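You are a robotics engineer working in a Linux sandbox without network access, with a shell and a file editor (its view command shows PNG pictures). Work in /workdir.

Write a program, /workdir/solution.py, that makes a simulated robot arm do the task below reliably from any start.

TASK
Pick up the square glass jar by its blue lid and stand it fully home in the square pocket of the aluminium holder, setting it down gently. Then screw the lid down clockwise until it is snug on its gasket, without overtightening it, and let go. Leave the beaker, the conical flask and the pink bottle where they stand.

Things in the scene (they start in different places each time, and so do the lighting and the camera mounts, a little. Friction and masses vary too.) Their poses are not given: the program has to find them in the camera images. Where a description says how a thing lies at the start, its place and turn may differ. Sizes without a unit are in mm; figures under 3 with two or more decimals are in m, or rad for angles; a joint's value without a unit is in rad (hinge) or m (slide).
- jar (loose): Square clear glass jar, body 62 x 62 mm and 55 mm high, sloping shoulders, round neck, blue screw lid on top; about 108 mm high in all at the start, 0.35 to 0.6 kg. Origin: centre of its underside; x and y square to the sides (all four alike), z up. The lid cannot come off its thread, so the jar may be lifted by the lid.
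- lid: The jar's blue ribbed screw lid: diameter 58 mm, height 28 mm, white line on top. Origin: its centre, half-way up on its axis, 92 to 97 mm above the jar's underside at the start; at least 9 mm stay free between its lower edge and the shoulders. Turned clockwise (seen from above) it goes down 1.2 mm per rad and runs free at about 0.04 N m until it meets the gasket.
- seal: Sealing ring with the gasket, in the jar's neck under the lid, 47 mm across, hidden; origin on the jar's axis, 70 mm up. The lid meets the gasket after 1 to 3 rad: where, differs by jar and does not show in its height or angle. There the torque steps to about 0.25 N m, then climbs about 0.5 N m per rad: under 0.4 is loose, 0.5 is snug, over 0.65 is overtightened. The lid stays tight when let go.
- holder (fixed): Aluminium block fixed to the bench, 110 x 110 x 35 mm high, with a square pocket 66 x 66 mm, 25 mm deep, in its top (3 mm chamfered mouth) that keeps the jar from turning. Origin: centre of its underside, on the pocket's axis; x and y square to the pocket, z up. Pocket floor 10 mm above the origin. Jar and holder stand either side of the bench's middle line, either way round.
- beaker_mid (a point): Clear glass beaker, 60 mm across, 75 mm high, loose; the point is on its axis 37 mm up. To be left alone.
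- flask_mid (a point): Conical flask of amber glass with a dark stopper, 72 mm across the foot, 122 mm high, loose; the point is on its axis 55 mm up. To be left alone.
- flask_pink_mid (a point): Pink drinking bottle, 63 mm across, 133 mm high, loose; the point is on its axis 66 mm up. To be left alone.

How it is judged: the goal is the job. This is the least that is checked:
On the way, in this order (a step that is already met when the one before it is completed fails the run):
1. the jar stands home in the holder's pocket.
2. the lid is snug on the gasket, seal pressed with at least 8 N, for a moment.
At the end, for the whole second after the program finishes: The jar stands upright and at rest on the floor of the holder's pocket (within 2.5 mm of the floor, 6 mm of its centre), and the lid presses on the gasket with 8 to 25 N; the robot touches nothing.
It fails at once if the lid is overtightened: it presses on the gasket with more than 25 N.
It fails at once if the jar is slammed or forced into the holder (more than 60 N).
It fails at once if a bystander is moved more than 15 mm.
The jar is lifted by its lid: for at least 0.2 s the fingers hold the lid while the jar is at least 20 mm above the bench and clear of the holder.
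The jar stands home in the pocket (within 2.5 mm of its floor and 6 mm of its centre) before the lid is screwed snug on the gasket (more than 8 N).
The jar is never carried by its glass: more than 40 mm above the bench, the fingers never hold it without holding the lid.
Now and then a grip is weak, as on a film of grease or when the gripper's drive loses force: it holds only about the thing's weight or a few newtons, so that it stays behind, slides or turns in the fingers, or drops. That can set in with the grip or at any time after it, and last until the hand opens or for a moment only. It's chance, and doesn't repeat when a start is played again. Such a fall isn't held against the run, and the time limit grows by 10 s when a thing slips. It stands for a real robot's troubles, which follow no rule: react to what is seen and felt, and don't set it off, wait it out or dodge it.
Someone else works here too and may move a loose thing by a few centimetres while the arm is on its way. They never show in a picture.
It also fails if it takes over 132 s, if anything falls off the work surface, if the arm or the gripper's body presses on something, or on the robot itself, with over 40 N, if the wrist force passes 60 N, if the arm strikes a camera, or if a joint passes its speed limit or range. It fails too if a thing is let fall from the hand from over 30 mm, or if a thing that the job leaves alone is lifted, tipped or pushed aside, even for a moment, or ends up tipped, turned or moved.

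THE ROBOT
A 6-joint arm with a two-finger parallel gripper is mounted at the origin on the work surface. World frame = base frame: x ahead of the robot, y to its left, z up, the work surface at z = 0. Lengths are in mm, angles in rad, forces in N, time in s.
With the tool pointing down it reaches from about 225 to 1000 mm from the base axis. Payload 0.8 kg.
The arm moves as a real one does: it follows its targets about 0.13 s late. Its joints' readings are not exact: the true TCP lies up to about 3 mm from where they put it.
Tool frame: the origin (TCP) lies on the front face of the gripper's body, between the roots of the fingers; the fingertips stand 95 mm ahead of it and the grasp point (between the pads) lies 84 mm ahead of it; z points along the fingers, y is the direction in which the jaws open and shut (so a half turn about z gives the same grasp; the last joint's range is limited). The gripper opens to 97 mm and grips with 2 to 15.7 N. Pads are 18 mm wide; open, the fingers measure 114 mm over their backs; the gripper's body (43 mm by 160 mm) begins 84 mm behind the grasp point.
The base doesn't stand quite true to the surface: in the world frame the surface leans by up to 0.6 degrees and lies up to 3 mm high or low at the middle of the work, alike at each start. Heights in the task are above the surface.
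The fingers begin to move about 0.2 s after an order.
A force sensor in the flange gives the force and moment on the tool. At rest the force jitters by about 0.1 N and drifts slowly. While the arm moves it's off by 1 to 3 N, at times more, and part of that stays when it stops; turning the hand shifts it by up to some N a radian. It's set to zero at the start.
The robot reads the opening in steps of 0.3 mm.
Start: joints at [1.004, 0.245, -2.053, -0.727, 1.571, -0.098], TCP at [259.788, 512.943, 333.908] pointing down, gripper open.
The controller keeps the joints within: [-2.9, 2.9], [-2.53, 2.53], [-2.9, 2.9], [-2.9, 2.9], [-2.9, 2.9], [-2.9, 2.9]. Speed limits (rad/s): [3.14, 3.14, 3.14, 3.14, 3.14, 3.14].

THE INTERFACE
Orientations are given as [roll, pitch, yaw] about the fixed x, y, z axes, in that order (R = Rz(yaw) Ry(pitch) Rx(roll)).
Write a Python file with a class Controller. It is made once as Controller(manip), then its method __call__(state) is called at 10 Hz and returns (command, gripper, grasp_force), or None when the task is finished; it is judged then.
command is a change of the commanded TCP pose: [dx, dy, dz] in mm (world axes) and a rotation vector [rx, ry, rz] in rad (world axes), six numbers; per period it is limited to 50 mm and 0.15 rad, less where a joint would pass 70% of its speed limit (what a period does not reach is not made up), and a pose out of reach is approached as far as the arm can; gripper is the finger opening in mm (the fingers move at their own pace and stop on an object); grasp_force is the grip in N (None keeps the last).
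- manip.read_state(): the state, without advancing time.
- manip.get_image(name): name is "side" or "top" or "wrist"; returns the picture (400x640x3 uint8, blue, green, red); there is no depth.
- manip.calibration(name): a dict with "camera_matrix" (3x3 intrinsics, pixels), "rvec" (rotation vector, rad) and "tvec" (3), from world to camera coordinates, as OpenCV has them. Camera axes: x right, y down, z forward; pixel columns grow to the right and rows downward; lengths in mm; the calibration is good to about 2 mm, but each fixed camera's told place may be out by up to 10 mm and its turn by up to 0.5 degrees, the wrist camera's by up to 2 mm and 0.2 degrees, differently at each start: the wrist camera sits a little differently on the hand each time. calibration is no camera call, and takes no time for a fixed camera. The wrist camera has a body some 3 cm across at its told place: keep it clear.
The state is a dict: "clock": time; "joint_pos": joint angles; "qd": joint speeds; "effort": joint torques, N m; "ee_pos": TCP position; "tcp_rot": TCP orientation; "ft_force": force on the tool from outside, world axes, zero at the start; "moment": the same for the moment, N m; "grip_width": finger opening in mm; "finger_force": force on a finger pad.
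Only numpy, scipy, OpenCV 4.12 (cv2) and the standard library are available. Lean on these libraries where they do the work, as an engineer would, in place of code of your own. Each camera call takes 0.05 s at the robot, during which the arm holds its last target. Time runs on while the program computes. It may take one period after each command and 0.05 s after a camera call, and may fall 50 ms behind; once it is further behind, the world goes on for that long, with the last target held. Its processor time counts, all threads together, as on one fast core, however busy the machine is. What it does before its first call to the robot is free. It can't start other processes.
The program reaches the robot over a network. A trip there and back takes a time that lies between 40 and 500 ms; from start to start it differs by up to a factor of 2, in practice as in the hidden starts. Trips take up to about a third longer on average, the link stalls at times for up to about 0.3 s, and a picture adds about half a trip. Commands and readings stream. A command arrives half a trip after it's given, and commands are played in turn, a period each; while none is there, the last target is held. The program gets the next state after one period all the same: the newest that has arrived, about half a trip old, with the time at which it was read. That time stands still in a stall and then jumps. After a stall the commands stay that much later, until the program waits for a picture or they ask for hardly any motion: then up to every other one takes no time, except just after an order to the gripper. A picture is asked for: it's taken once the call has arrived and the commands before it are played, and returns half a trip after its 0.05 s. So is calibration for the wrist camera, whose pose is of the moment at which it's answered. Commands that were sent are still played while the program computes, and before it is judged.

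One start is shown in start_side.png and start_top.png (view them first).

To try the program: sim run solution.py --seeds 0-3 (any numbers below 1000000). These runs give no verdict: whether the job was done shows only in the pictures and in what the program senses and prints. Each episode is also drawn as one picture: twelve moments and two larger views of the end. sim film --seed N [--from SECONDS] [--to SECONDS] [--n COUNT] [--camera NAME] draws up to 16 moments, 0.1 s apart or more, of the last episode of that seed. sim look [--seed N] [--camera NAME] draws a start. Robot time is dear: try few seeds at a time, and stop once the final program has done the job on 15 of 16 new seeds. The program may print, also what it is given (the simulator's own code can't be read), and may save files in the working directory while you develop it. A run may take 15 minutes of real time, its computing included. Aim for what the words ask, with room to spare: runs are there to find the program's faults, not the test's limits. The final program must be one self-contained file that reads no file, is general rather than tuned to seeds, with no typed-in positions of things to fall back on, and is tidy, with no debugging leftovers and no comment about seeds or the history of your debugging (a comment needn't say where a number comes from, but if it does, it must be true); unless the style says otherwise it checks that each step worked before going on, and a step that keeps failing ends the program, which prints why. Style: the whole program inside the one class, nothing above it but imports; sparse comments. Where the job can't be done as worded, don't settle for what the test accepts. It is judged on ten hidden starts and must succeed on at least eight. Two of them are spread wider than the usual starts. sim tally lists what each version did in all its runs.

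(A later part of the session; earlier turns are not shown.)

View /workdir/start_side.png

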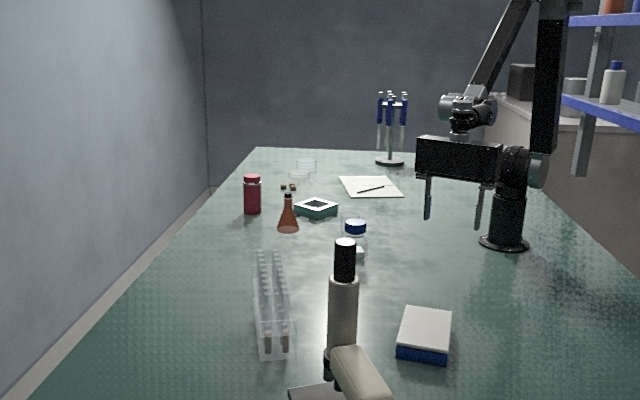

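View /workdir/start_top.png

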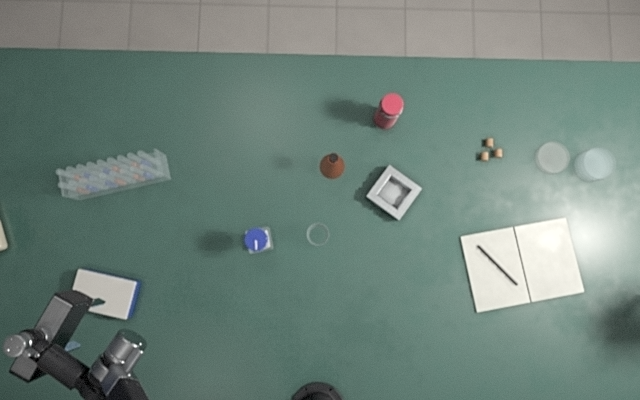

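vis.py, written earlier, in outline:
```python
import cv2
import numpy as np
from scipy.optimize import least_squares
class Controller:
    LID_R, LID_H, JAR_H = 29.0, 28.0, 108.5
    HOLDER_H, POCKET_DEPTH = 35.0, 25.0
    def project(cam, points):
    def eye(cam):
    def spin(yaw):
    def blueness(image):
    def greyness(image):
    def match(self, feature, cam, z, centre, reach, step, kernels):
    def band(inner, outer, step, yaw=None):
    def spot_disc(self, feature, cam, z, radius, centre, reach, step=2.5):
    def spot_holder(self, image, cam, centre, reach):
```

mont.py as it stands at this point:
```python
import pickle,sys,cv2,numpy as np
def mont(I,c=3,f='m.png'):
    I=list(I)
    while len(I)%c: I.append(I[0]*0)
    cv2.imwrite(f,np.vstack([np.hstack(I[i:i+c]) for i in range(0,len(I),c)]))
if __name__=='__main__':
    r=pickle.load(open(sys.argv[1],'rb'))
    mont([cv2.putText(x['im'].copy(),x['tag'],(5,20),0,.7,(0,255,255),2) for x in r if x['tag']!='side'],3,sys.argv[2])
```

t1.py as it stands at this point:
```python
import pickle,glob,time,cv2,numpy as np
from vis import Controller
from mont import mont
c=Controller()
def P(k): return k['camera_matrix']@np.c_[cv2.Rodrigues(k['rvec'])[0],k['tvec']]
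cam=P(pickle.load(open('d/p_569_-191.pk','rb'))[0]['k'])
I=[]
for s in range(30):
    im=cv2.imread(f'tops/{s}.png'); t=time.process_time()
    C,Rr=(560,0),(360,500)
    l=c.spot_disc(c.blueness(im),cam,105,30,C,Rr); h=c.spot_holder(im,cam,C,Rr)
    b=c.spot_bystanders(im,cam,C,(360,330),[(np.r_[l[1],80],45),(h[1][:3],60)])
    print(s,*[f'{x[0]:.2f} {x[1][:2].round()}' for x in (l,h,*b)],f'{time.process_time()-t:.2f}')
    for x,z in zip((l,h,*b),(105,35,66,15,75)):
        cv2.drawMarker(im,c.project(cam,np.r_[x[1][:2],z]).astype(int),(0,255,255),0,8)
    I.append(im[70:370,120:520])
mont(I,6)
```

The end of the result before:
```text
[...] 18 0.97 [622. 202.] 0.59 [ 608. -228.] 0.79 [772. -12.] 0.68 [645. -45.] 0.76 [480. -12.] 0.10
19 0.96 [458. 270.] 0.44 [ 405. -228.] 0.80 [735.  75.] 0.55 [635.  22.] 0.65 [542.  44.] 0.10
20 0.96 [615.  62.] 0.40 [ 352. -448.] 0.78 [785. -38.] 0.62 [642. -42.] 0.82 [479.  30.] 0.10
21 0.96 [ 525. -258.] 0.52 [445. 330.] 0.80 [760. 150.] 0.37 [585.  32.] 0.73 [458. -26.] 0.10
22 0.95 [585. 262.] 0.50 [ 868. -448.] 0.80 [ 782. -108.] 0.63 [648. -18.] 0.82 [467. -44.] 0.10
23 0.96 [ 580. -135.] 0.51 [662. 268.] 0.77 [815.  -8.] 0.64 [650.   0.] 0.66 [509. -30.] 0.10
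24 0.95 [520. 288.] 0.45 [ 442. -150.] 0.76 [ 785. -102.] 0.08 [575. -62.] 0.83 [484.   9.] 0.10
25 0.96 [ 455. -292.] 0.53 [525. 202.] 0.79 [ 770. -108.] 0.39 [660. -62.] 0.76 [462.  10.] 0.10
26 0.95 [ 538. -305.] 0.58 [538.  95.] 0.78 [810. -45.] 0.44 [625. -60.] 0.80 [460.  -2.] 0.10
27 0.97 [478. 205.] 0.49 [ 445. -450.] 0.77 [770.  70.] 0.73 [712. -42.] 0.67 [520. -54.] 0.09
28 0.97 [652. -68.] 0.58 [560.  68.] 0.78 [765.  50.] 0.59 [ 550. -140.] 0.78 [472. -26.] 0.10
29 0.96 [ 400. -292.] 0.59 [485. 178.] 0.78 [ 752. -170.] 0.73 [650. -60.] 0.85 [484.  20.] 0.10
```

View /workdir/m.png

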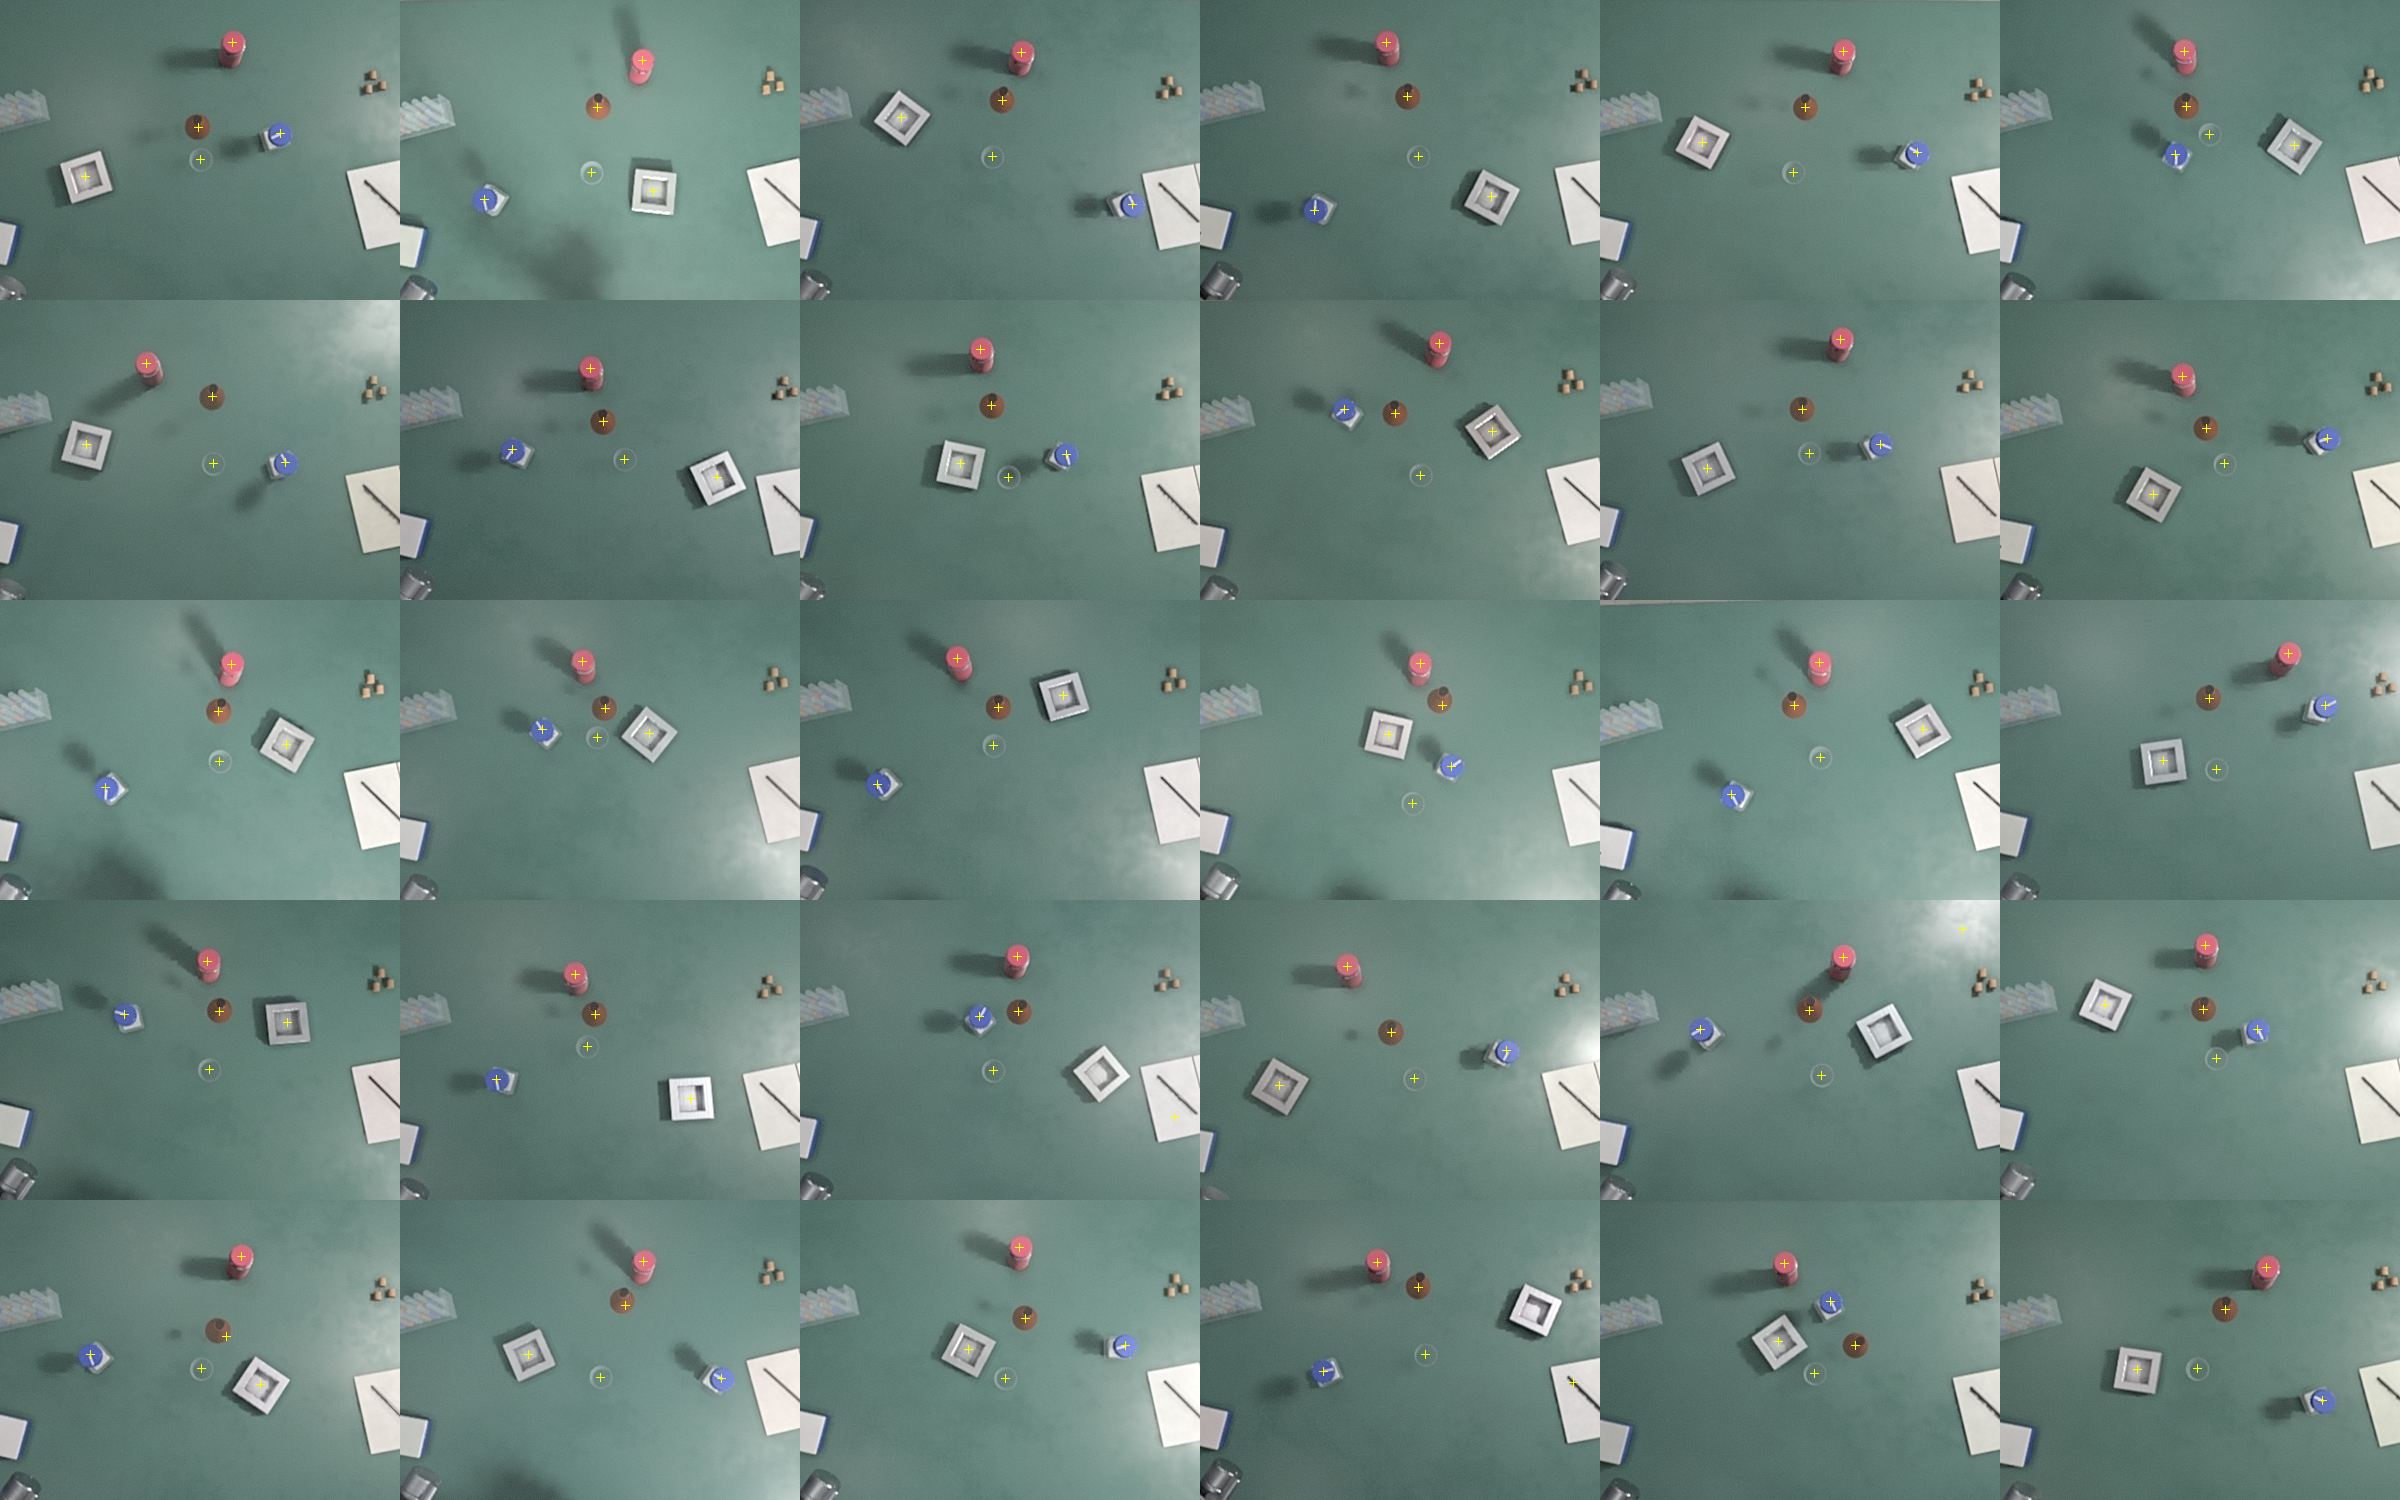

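```bash
cd /workdir; cat > vis.py <<'E'
import cv2
import numpy as np
from scipy.ndimage import map_coordinates
from scipy.optimize import least_squares


class Controller:
    LID_R, LID_H, JAR_H = 29.0, 28.0, 108.5
    HOLDER_H, POCKET_DEPTH = 35.0, 25.0

    # ---- vision; a camera is its 3x4 projection matrix

    @staticmethod
    def project(cam, points):
        h = points @ cam[:, :3].T + cam[:, 3]
        return h[..., :2] / h[..., 2:]

    @staticmethod
    def eye(cam):
        return -np.linalg.solve(cam[:, :3], cam[:, 3])

    @staticmethod
    def spin(yaw):
        return np.array([[np.cos(yaw), -np.sin(yaw)], [np.sin(yaw), np.cos(yaw)]])

    @staticmethod
    def blueness(image):
        b, g, r = cv2.split(image.astype(np.float32))
        return np.clip((b - np.maximum(g, r)) / (b + 15) / 0.25, 0, 1)

    @staticmethod
    def paleness(image):
        """Log of the red channel, in which metal and glass stand out from the green bench."""
        return np.log(image[..., 2].astype(np.float32) + 20)

    @staticmethod
    def flatten(feature, cam, z, centre, reach, step):
        """Resample a picture on the level plane at z; also returns the xy of each cell."""
        x, y = (np.arange(c - r, c + r, step) for c, r in zip(centre, reach))
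        plane = np.array([[step, 0, x[0]], [0, step, y[0]], [0, 0, z], [0, 0, 1]])
        flat = cv2.warpPerspective(feature, cam @ plane, (len(x), len(y)),
                                   flags=cv2.INTER_LINEAR | cv2.WARP_INVERSE_MAP)
        return flat, np.dstack(np.meshgrid(x, y))

    @staticmethod
    def contrast(flat, inner, outer):
        return cv2.filter2D(flat, -1, inner / inner.sum() - outer / outer.sum())

    def spot_round(self, feature, cam, z, radii, centre, reach, step=2.0):
        """Best place for a level disc or ring between two radii: (score, xy)."""
        flat, xy = self.flatten(feature, cam, z, centre, reach, step)
        n = int((radii[1] + 16) / step)
        d = np.hypot(*np.mgrid[-n:n + 1, -n:n + 1] * step)
        score = self.contrast(flat, (d >= radii[0]) & (d <= radii[1]), abs(d - radii[1] - 10) < 5)
        return score.max(), xy.reshape(-1, 2)[score.argmax()]

    def spot_holder(self, image, cam, centre, reach, step=2.5):
        """Best place for a 110 mm square that is paler than the bench on every side: (score, pose)."""
        flat, xy = self.flatten(self.paleness(image), cam, self.HOLDER_H, centre, reach, step)
        n = int(80 / step)
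        y, x = np.mgrid[-n:n + 1, -n:n + 1] * step
        found = []
        for yaw in np.arange(12) * np.pi / 24:
            sides = []
            for a in yaw + np.arange(4) * np.pi / 2:
                out, side = x * np.cos(a) + y * np.sin(a), abs(y * np.cos(a) - x * np.sin(a)) < 48
                sides.append(self.contrast(flat, side & (abs(out - 49) < 4), side & (abs(out - 60) < 3)))
            score = np.min(sides, axis=0)
            found.append((score.max(), np.r_[xy.reshape(-1, 2)[score.argmax()], self.HOLDER_H, yaw]))
        return max(found, key=lambda f: f[0])

    def spot_bystanders(self, image, cam, centre, reach, taken):
        """Bottle, flask and beaker, each as (score, xy)."""
        b, g, r = cv2.split(image.astype(np.float32))
        red = np.clip((r - g) / (r + 15) / 0.2, 0, 1)
        rim = cv2.morphologyEx(cv2.GaussianBlur(r, (0, 0), 0.7), cv2.MORPH_TOPHAT, np.ones((5, 5)))
        rim = np.clip(rim / 12, 0, 1)
        for point, radius in taken:
            u, v = self.project(cam, np.array([point, point + (radius, 0, 0)]))
            cv2.circle(rim, u.astype(int), int(np.linalg.norm(v - u)), 0, -1)
        return (self.spot_round(red * (b > g), cam, 115, (0, 30), centre, reach),
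                self.spot_round(red * (b <= g), cam, 10, (0, 33), centre, reach),
                self.spot_round(rim, cam, 75, (26, 31), centre, reach, 1.5))

    def edge_profiles(self, feature, cam, points, tangents, width):
        """How fast the feature falls outward across an outline, at offsets of up to width pixels."""
        u = self.project(cam, points)
        t = self.project(cam, points + 0.1 * tangents) - u
        normal = np.c_[-t[:, 1], t[:, 0]] / np.linalg.norm(t, axis=1, keepdims=True)
        offsets = np.arange(-width, width + 0.25, 0.5)
        at = u[:, None] + offsets[:, None] * normal[:, None]
        inside, outside = (map_coordinates(feature, (at + s * normal[:, None]).T[::-1], order=1, cval=np.nan).T
                           for s in (-1, 1))
        return u, normal, offsets, np.nan_to_num(inside - outside)

    def fit_outline(self, feature, cam, outline, pose, widths, floor):
        """Fit outline(pose), running anticlockwise, to the picture: (pose, share of it that matches)."""
        feature = cv2.GaussianBlur(feature, (0, 0), 0.8)
        for width in widths:
            u, normal, offsets, fall = self.edge_profiles(feature, cam, *outline(pose, pose), width)
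            seen = fall.max(axis=1) > floor
            if seen.sum() < 12:
                return pose, 0.0
            peak = offsets[fall.argmax(axis=1)]
            weight = np.clip(fall - 0.6 * fall.max(axis=1, keepdims=True), 1e-9, None)
            weight *= abs(offsets - peak[:, None]) <= 2
            edge = u + normal * ((weight @ offsets) / weight.sum(axis=1))[:, None]
            start = pose

            def misfit(p):
                return ((self.project(cam, outline(p, start)[0]) - edge) * normal).sum(axis=1)[seen]

            fit = least_squares(misfit, pose, loss='cauchy', f_scale=max(1, width / 5), x_scale='jac', max_nfev=15)
            pose = fit.x
        return pose, (abs(fit.fun) < 1.5).sum() / len(seen)

    @staticmethod
    def polygon(corners, count, margin):
        ends = np.roll(corners, -1, axis=0)
        along = np.linspace(margin, 1 - margin, count)[:, None, None]
        points = (corners + along * (ends - corners)).reshape(-1, 3)
        return points, np.tile(ends - corners, (count, 1)) / 60

    def square(self, centre, half, yaw):
        corners = half * np.array([[1, 1], [-1, 1], [-1, -1], [1, -1]]) @ self.spin(yaw).T
        return np.c_[corners, np.zeros(4)] + centre

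    def fit_holder(self, image, cam, guess):
        """Centre of the holder's top face and its turn."""
        def outline(p, _):
            return self.polygon(self.square(p[:3], 55, p[3]), 25, 0.06)

        return self.fit_outline(self.paleness(image), cam, outline, guess, (12, 5, 3), 0.05)

    def fit_lid(self, image, cam, guess):
        """Centre of the lid's top face, from the silhouette of its top and bottom rims."""
        eye = self.eye(cam)
        a = np.linspace(0, 2 * np.pi, 120, endpoint=False)
        radial = np.c_[np.cos(a), np.sin(a), 0 * a]

        def outline(p, start):
            near = radial @ (eye - start) > self.LID_R
            return p + self.LID_R * radial - np.outer(near, (0, 0, self.LID_H)), np.cross((0, 0, 1), radial)

        return self.fit_outline(self.blueness(image), cam, outline, guess, (25, 12, 5, 3), 0.15)

    def jar_outline(self, cam, foot, yaw, like):
        """Level edges on the silhouette of the glass body; like = (foot, yaw) fixes which ones."""
        points, tangents = self.polygon(self.square(foot, 31, yaw), 20, 0.1)
        ref, along = self.polygon(self.square(like[0], 31, like[1]), 20, 0.1)
        facing = (np.cross(along, (0, 0, 1)) * (self.eye(cam) - ref)).sum(axis=1) > 0
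        return points + np.outer(~facing, (0, 0, 55)), tangents

    def fit_jar(self, image, cam, lid):
        """The glass body's turn: (yaw, share of its visible outline that matches)."""
        pale = cv2.GaussianBlur(self.paleness(image), (0, 0), 0.8)
        pale[cv2.dilate((self.blueness(image) > 0.4).astype(np.uint8), np.ones((7, 7))) > 0] = np.nan
        foot = lid - (0, 0, self.JAR_H)
        found = []
        for yaw in np.radians(np.arange(0, 90, 1.0)):
            points, tangents = self.jar_outline(cam, foot, yaw, (foot, yaw))
            fall = self.edge_profiles(pale, cam, points, tangents, 5)[3]
            per_side = np.clip(fall, -0.12, 0.12).reshape(20, 4, -1).sum(axis=0)
            found.append((per_side.max(axis=1).sum(), yaw))
        self.dbg = np.array(found)
        score, yaw = max(found)
        return yaw, score
E
cat > t1.py <<'E'
import pickle,glob,time,cv2,numpy as np
from vis import Controller
from mont import mont
c=Controller()
def P(k): return k['camera_matrix']@np.c_[cv2.Rodrigues(k['rvec'])[0],k['tvec']]
cam=P(pickle.load(open('d/p_569_-191.pk','rb'))[0]['k'])
I=[]
for s in range(30):
    im=cv2.imread(f'tops/{s}.png'); t=time.process_time()
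    C,Rr=(560,0),(400,560)
    l=c.spot_round(c.blueness(im),cam,105,(0,26),C,Rr); h=c.spot_holder(im,cam,C,Rr)
    b=c.spot_bystanders(im,cam,C,(360,330),[(np.r_[l[1],80],45),(h[1][:3],60)])
    print(s,*[f'{x[0]:.2f} {x[1][:2].round()}' for x in (l,h,*b)],f'{time.process_time()-t:.2f}')
E
python3 t1.py
cat > t2.py <<'E'
import pickle,glob,time,cv2,numpy as np
from vis import Controller
from mont import mont
np.set_printoptions(precision=2,suppress=True)
c=Controller()
def P(k): return k['camera_matrix']@np.c_[cv2.Rodrigues(k['rvec'])[0],k['tvec']]
I=[]
for f in sorted(glob.glob('d/p_*')):
  for x in pickle.load(open(f,'rb')):
    cam=P(x['k']); im=x['im'].copy(); t=time.process_time(); e=x['st']['ee_pos']
    if x['tag'][:3]=='hol':
        s,g=c.spot_holder(im,cam,e[:2],(130,130))
        print(x['tag'],s,g,c.fit_holder(im,cam,g),time.process_time()-t)
    if x['tag'][:3]=='jar':
        s,g=c.spot_round(c.blueness(im),cam,103,(0,26),e[:2],(130,130))
        l,q=c.fit_lid(im,cam,np.r_[g,108]); y,sc=c.fit_jar(im,cam,l)
        d=c.dbg; far=abs((d[:,1]-y+np.pi/4)%(np.pi/2)-np.pi/4)>.14
        print(x['tag'],s,g,l,q,np.degrees(y),sc,d[far,0].max(),time.process_time()-t)
        ft=l-(0,0,c.JAR_H)
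        big=cv2.resize(im,None,fx=2,fy=2)
        for u in c.project(cam,c.jar_outline(cam,ft,y,(ft,y))[0]): cv2.circle(big,(u*2+.5).round().astype(int),1,(0,0,255),-1)
        I.append(big[200:800,450:950])
mont(I,4)
E
python3 t2.py
```

View /workdir/m.png

```text
0 0.84 [ 568. -192.] 0.72 [470. 315.] 0.79 [806. -76.] 0.89 [604.  16.] 0.79 [508.  10.] 0.44
1 0.88 [410. 300.] 0.52 [ 422. -130.] 0.79 [758. -98.] 0.90 [656.  14.] 0.80 [474.  33.] 0.43
2 0.86 [ 390. -316.] 0.69 [628. 278.] 0.77 [782. -48.] 0.89 [676.   4.] 0.73 [515.  32.] 0.44
3 0.87 [382. 224.] 0.59 [ 408. -230.] 0.80 [808.  44.] 0.88 [686. -12.] 0.72 [515. -36.] 0.44
4 0.87 [ 520. -284.] 0.71 [560. 275.] 0.77 [ 782. -102.] 0.88 [656.  -6.] 0.68 [474.  28.] 0.41
5 0.87 [520.  72.] 0.52 [ 542. -242.] 0.78 [786.  50.] 0.89 [660.  46.] 0.68 [572. -15.] 0.42
6 0.88 [ 494. -204.] 0.67 [552. 315.] 0.85 [752. 146.] 0.69 [686. -26.] 0.74 [497. -22.] 0.44
7 0.83 [532. 232.] 0.69 [ 460. -302.] 0.78 [740.  36.] 0.89 [618.   2.] 0.70 [508. -52.] 0.43
8 0.88 [ 518. -154.] 0.66 [498. 115.] 0.79 [788.  58.] 0.87 [662.  32.] 0.85 [462.  -9.] 0.44
9 0.87 [636. 154.] 0.51 [ 582. -242.] 0.79 [804. -92.] 0.88 [640.  24.] 0.72 [467. -40.] 0.42
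10 0.89 [ 542. -192.] 0.67 [490. 258.] 0.78 [816. -98.] 0.79 [654.   4.] 0.70 [524. -12.] 0.43
11 0.86 [ 556. -312.] 0.60 [420. 138.] 0.83 [722.  56.] 0.87 [600.  -6.] 0.69 [496. -52.] 0.44
12 0.83 [436. 248.] 0.56 [ 548. -222.] 0.79 [752. -72.] 0.90 [646. -42.] 0.76 [502. -39.] 0.42
13 0.87 [582. 158.] 0.52 [ 578. -122.] 0.82 [760.  54.] 0.80 [654.  -2.] 0.62 [564.  18.] 0.40
14 0.82 [448. 318.] 0.60 [ 682. -165.] 0.79 [768. 120.] 0.88 [658.  14.] 0.75 [544.  27.] 0.40
15 0.89 [ 488. -116.] 0.61 [578.  42.] 0.82 [752. -42.] 0.81 [ 674. -100.] 0.72 [395. -20.] 0.40
16 0.87 [418. 182.] 0.57 [ 588. -322.] 0.78 [754. -40.] 0.88 [662.  26.] 0.73 [512. -40.] 0.41
17 0.83 [ 640. -310.] 0.60 [508. 110.] 0.85 [ 776. -220.] 0.73 [684. -14.] 0.75 [482. -30.] 0.41
18 0.85 [622. 202.] 0.44 [ 608. -228.] 0.79 [760. -12.] 0.86 [648. -44.] 0.75 [480. -12.] 0.43
19 0.85 [458. 272.] 0.63 [ 405. -228.] 0.84 [724.  74.] 0.82 [638.  24.] 0.64 [542.  44.] 0.42
20 0.84 [616.  64.] 0.52 [ 472. -258.] 0.77 [770. -34.] 0.86 [644. -44.] 0.81 [479.  30.] 0.43
21 0.87 [ 524. -258.] 0.61 [445. 330.] 0.85 [748. 146.] 0.74 [588.  34.] 0.72 [458. -26.] 0.43
22 0.82 [584. 262.] 0.62 [ 588. -218.] 0.81 [ 768. -102.] 0.91 [652. -18.] 0.81 [467. -44.] 0.43
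23 0.88 [ 580. -134.] 0.63 [662. 268.] 0.78 [800.  -6.] 0.85 [652.   0.] 0.65 [509. -30.] 0.43
24 0.81 [520. 290.] 0.61 [ 442. -150.] 0.78 [770. -96.] 0.71 [592. -40.] 0.83 [484.   9.] 0.42
25 0.88 [ 454. -292.] 0.59 [525. 202.] 0.81 [ 756. -104.] 0.78 [674. -54.] 0.75 [462.  10.] 0.39
26 0.86 [ 538. -304.] 0.56 [538.  95.] 0.80 [796. -44.] 0.78 [628. -60.] 0.79 [460.  -2.] 0.39
27 0.87 [478. 206.] 0.60 [ 642. -360.] 0.78 [758.  68.] 0.89 [716. -42.] 0.66 [520. -54.] 0.40
28 0.88 [654. -68.] 0.77 [560.  68.] 0.80 [752.  50.] 0.84 [ 552. -142.] 0.77 [472. -26.] 0.41
29 0.84 [ 400. -292.] 0.67 [485. 178.] 0.79 [ 738. -162.] 0.88 [652. -60.] 0.84 [484.  20.] 0.41
hol0 0.03056259 [577.7   43.98  35.     0.65] (array([569.58,  42.98,   2.92,   0.52]), 0.0) 0.061938857999999986
hol1 0.08775762 [467.79  28.48  35.     0.79] (array([ -5304.  ,   -835.91, -21126.62,     -0.74]), 0.0) 0.06481084000000004
hol2 0.06353968 [657.7   51.2   35.     0.79] (array([  6433.9 ,  -7127.57, -14598.59,      0.35]), np.float64(0.16)) 0.07276630600000011
jar0 0.8789023 [ 386.   -328.75] [ 386.75 -329.7   111.52] 0.9333333333333333 24.000000000000004 5.0520954 2.628309488296509 0.05252382999999994
jar1 0.9022151 [ 402.06 -336.75] [ 402.89 -337.62  110.18] 0.7916666666666666 26.0 4.3199997 1.9643586874008179 0.05291256999999994
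jar2 0.71092373 [ 402.07 -337.25] [ 403.25 -337.36  109.24] 0.8916666666666667 26.0 5.3942423 2.194587469100952 0.05178697999999993
jar3 0.8578033 [ 399.97 -342.88] [ 401.76 -342.04  110.54] 0.8583333333333333 23.0 4.489379 2.1942827701568604 0.05320922000000006
jar0 0.8900213 [405.97 313.38] [405.57 313.26 107.77] 0.9583333333333334 59.00000000000001 3.8399997 2.3599190711975098 0.05018826899999995
jar1 0.8506776 [406.15 313.23] [405.74 313.99 107.86] 0.85 59.00000000000001 4.0799994 2.387119770050049 0.05288183099999988
jar2 0.7231182 [406.17 315.55] [404.56 313.57 106.43] 0.725 59.00000000000001 5.6399994 2.855844736099243 0.048579847000000065
jar3 0.8255819 [408.11 309.31] [408.35 309.93 108.08] 0.8916666666666667 55.0 5.163208 2.4825925827026367 0.048848008
hol0 0.5452019 [ 419.01 -125.1    35.      1.44] (array([ 417.9 , -125.2 ,   34.19,    1.44]), np.float64(1.0)) 0.057230223999999996
hol1 0.56971335 [ 421.48 -124.99   35.      1.44] (array([ 419.8 , -125.61,   35.2 ,    1.44]), np.float64(0.88)) 0.06035494600000013
hol2 0.5348541 [ 418.96 -129.77   35.      1.44] (array([ 419.2 , -129.28,   37.15,    1.44]), np.float64(1.0)) 0.05649194299999993
hol0 0.08094411 [627.04  34.42  35.     1.44] (array([653.48,  60.09, 293.31,   1.44]), 0.0) 0.054970682999999854
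hol1 0.10467274 [464.65  16.54  35.     0.65] (array([464.22,  16.99,  36.65,   0.61]), np.float64(0.16)) 0.06660428099999982
hol2 0.16949841 [644.51 -60.74  35.     0.79] (array([ 623.33, -163.45, -214.03,   -0.13]), np.float64(0.12)) 0.07014703399999989
jar0 0.8871685 [ 563.28 -193.69] [ 562.53 -193.24  111.03] 0.9416666666666667 17.0 5.159999 2.4349639415740967 0.05265012999999996
jar1 0.8492544 [ 561.36 -191.72] [ 561.52 -192.59  109.07] 0.9 17.0 5.159999 1.9332140684127808 0.05306812100000036
jar2 0.7167886 [ 565.67 -193.78] [ 562.38 -192.68  110.2 ] 0.7166666666666667 17.0 5.399999 2.666689395904541 0.05048321900000019
jar3 0.8669273 [ 561.39 -197.57] [ 562.16 -196.74  110.45] 0.9333333333333333 17.0 4.974317 1.7024281024932861 0.04994231799999982
```

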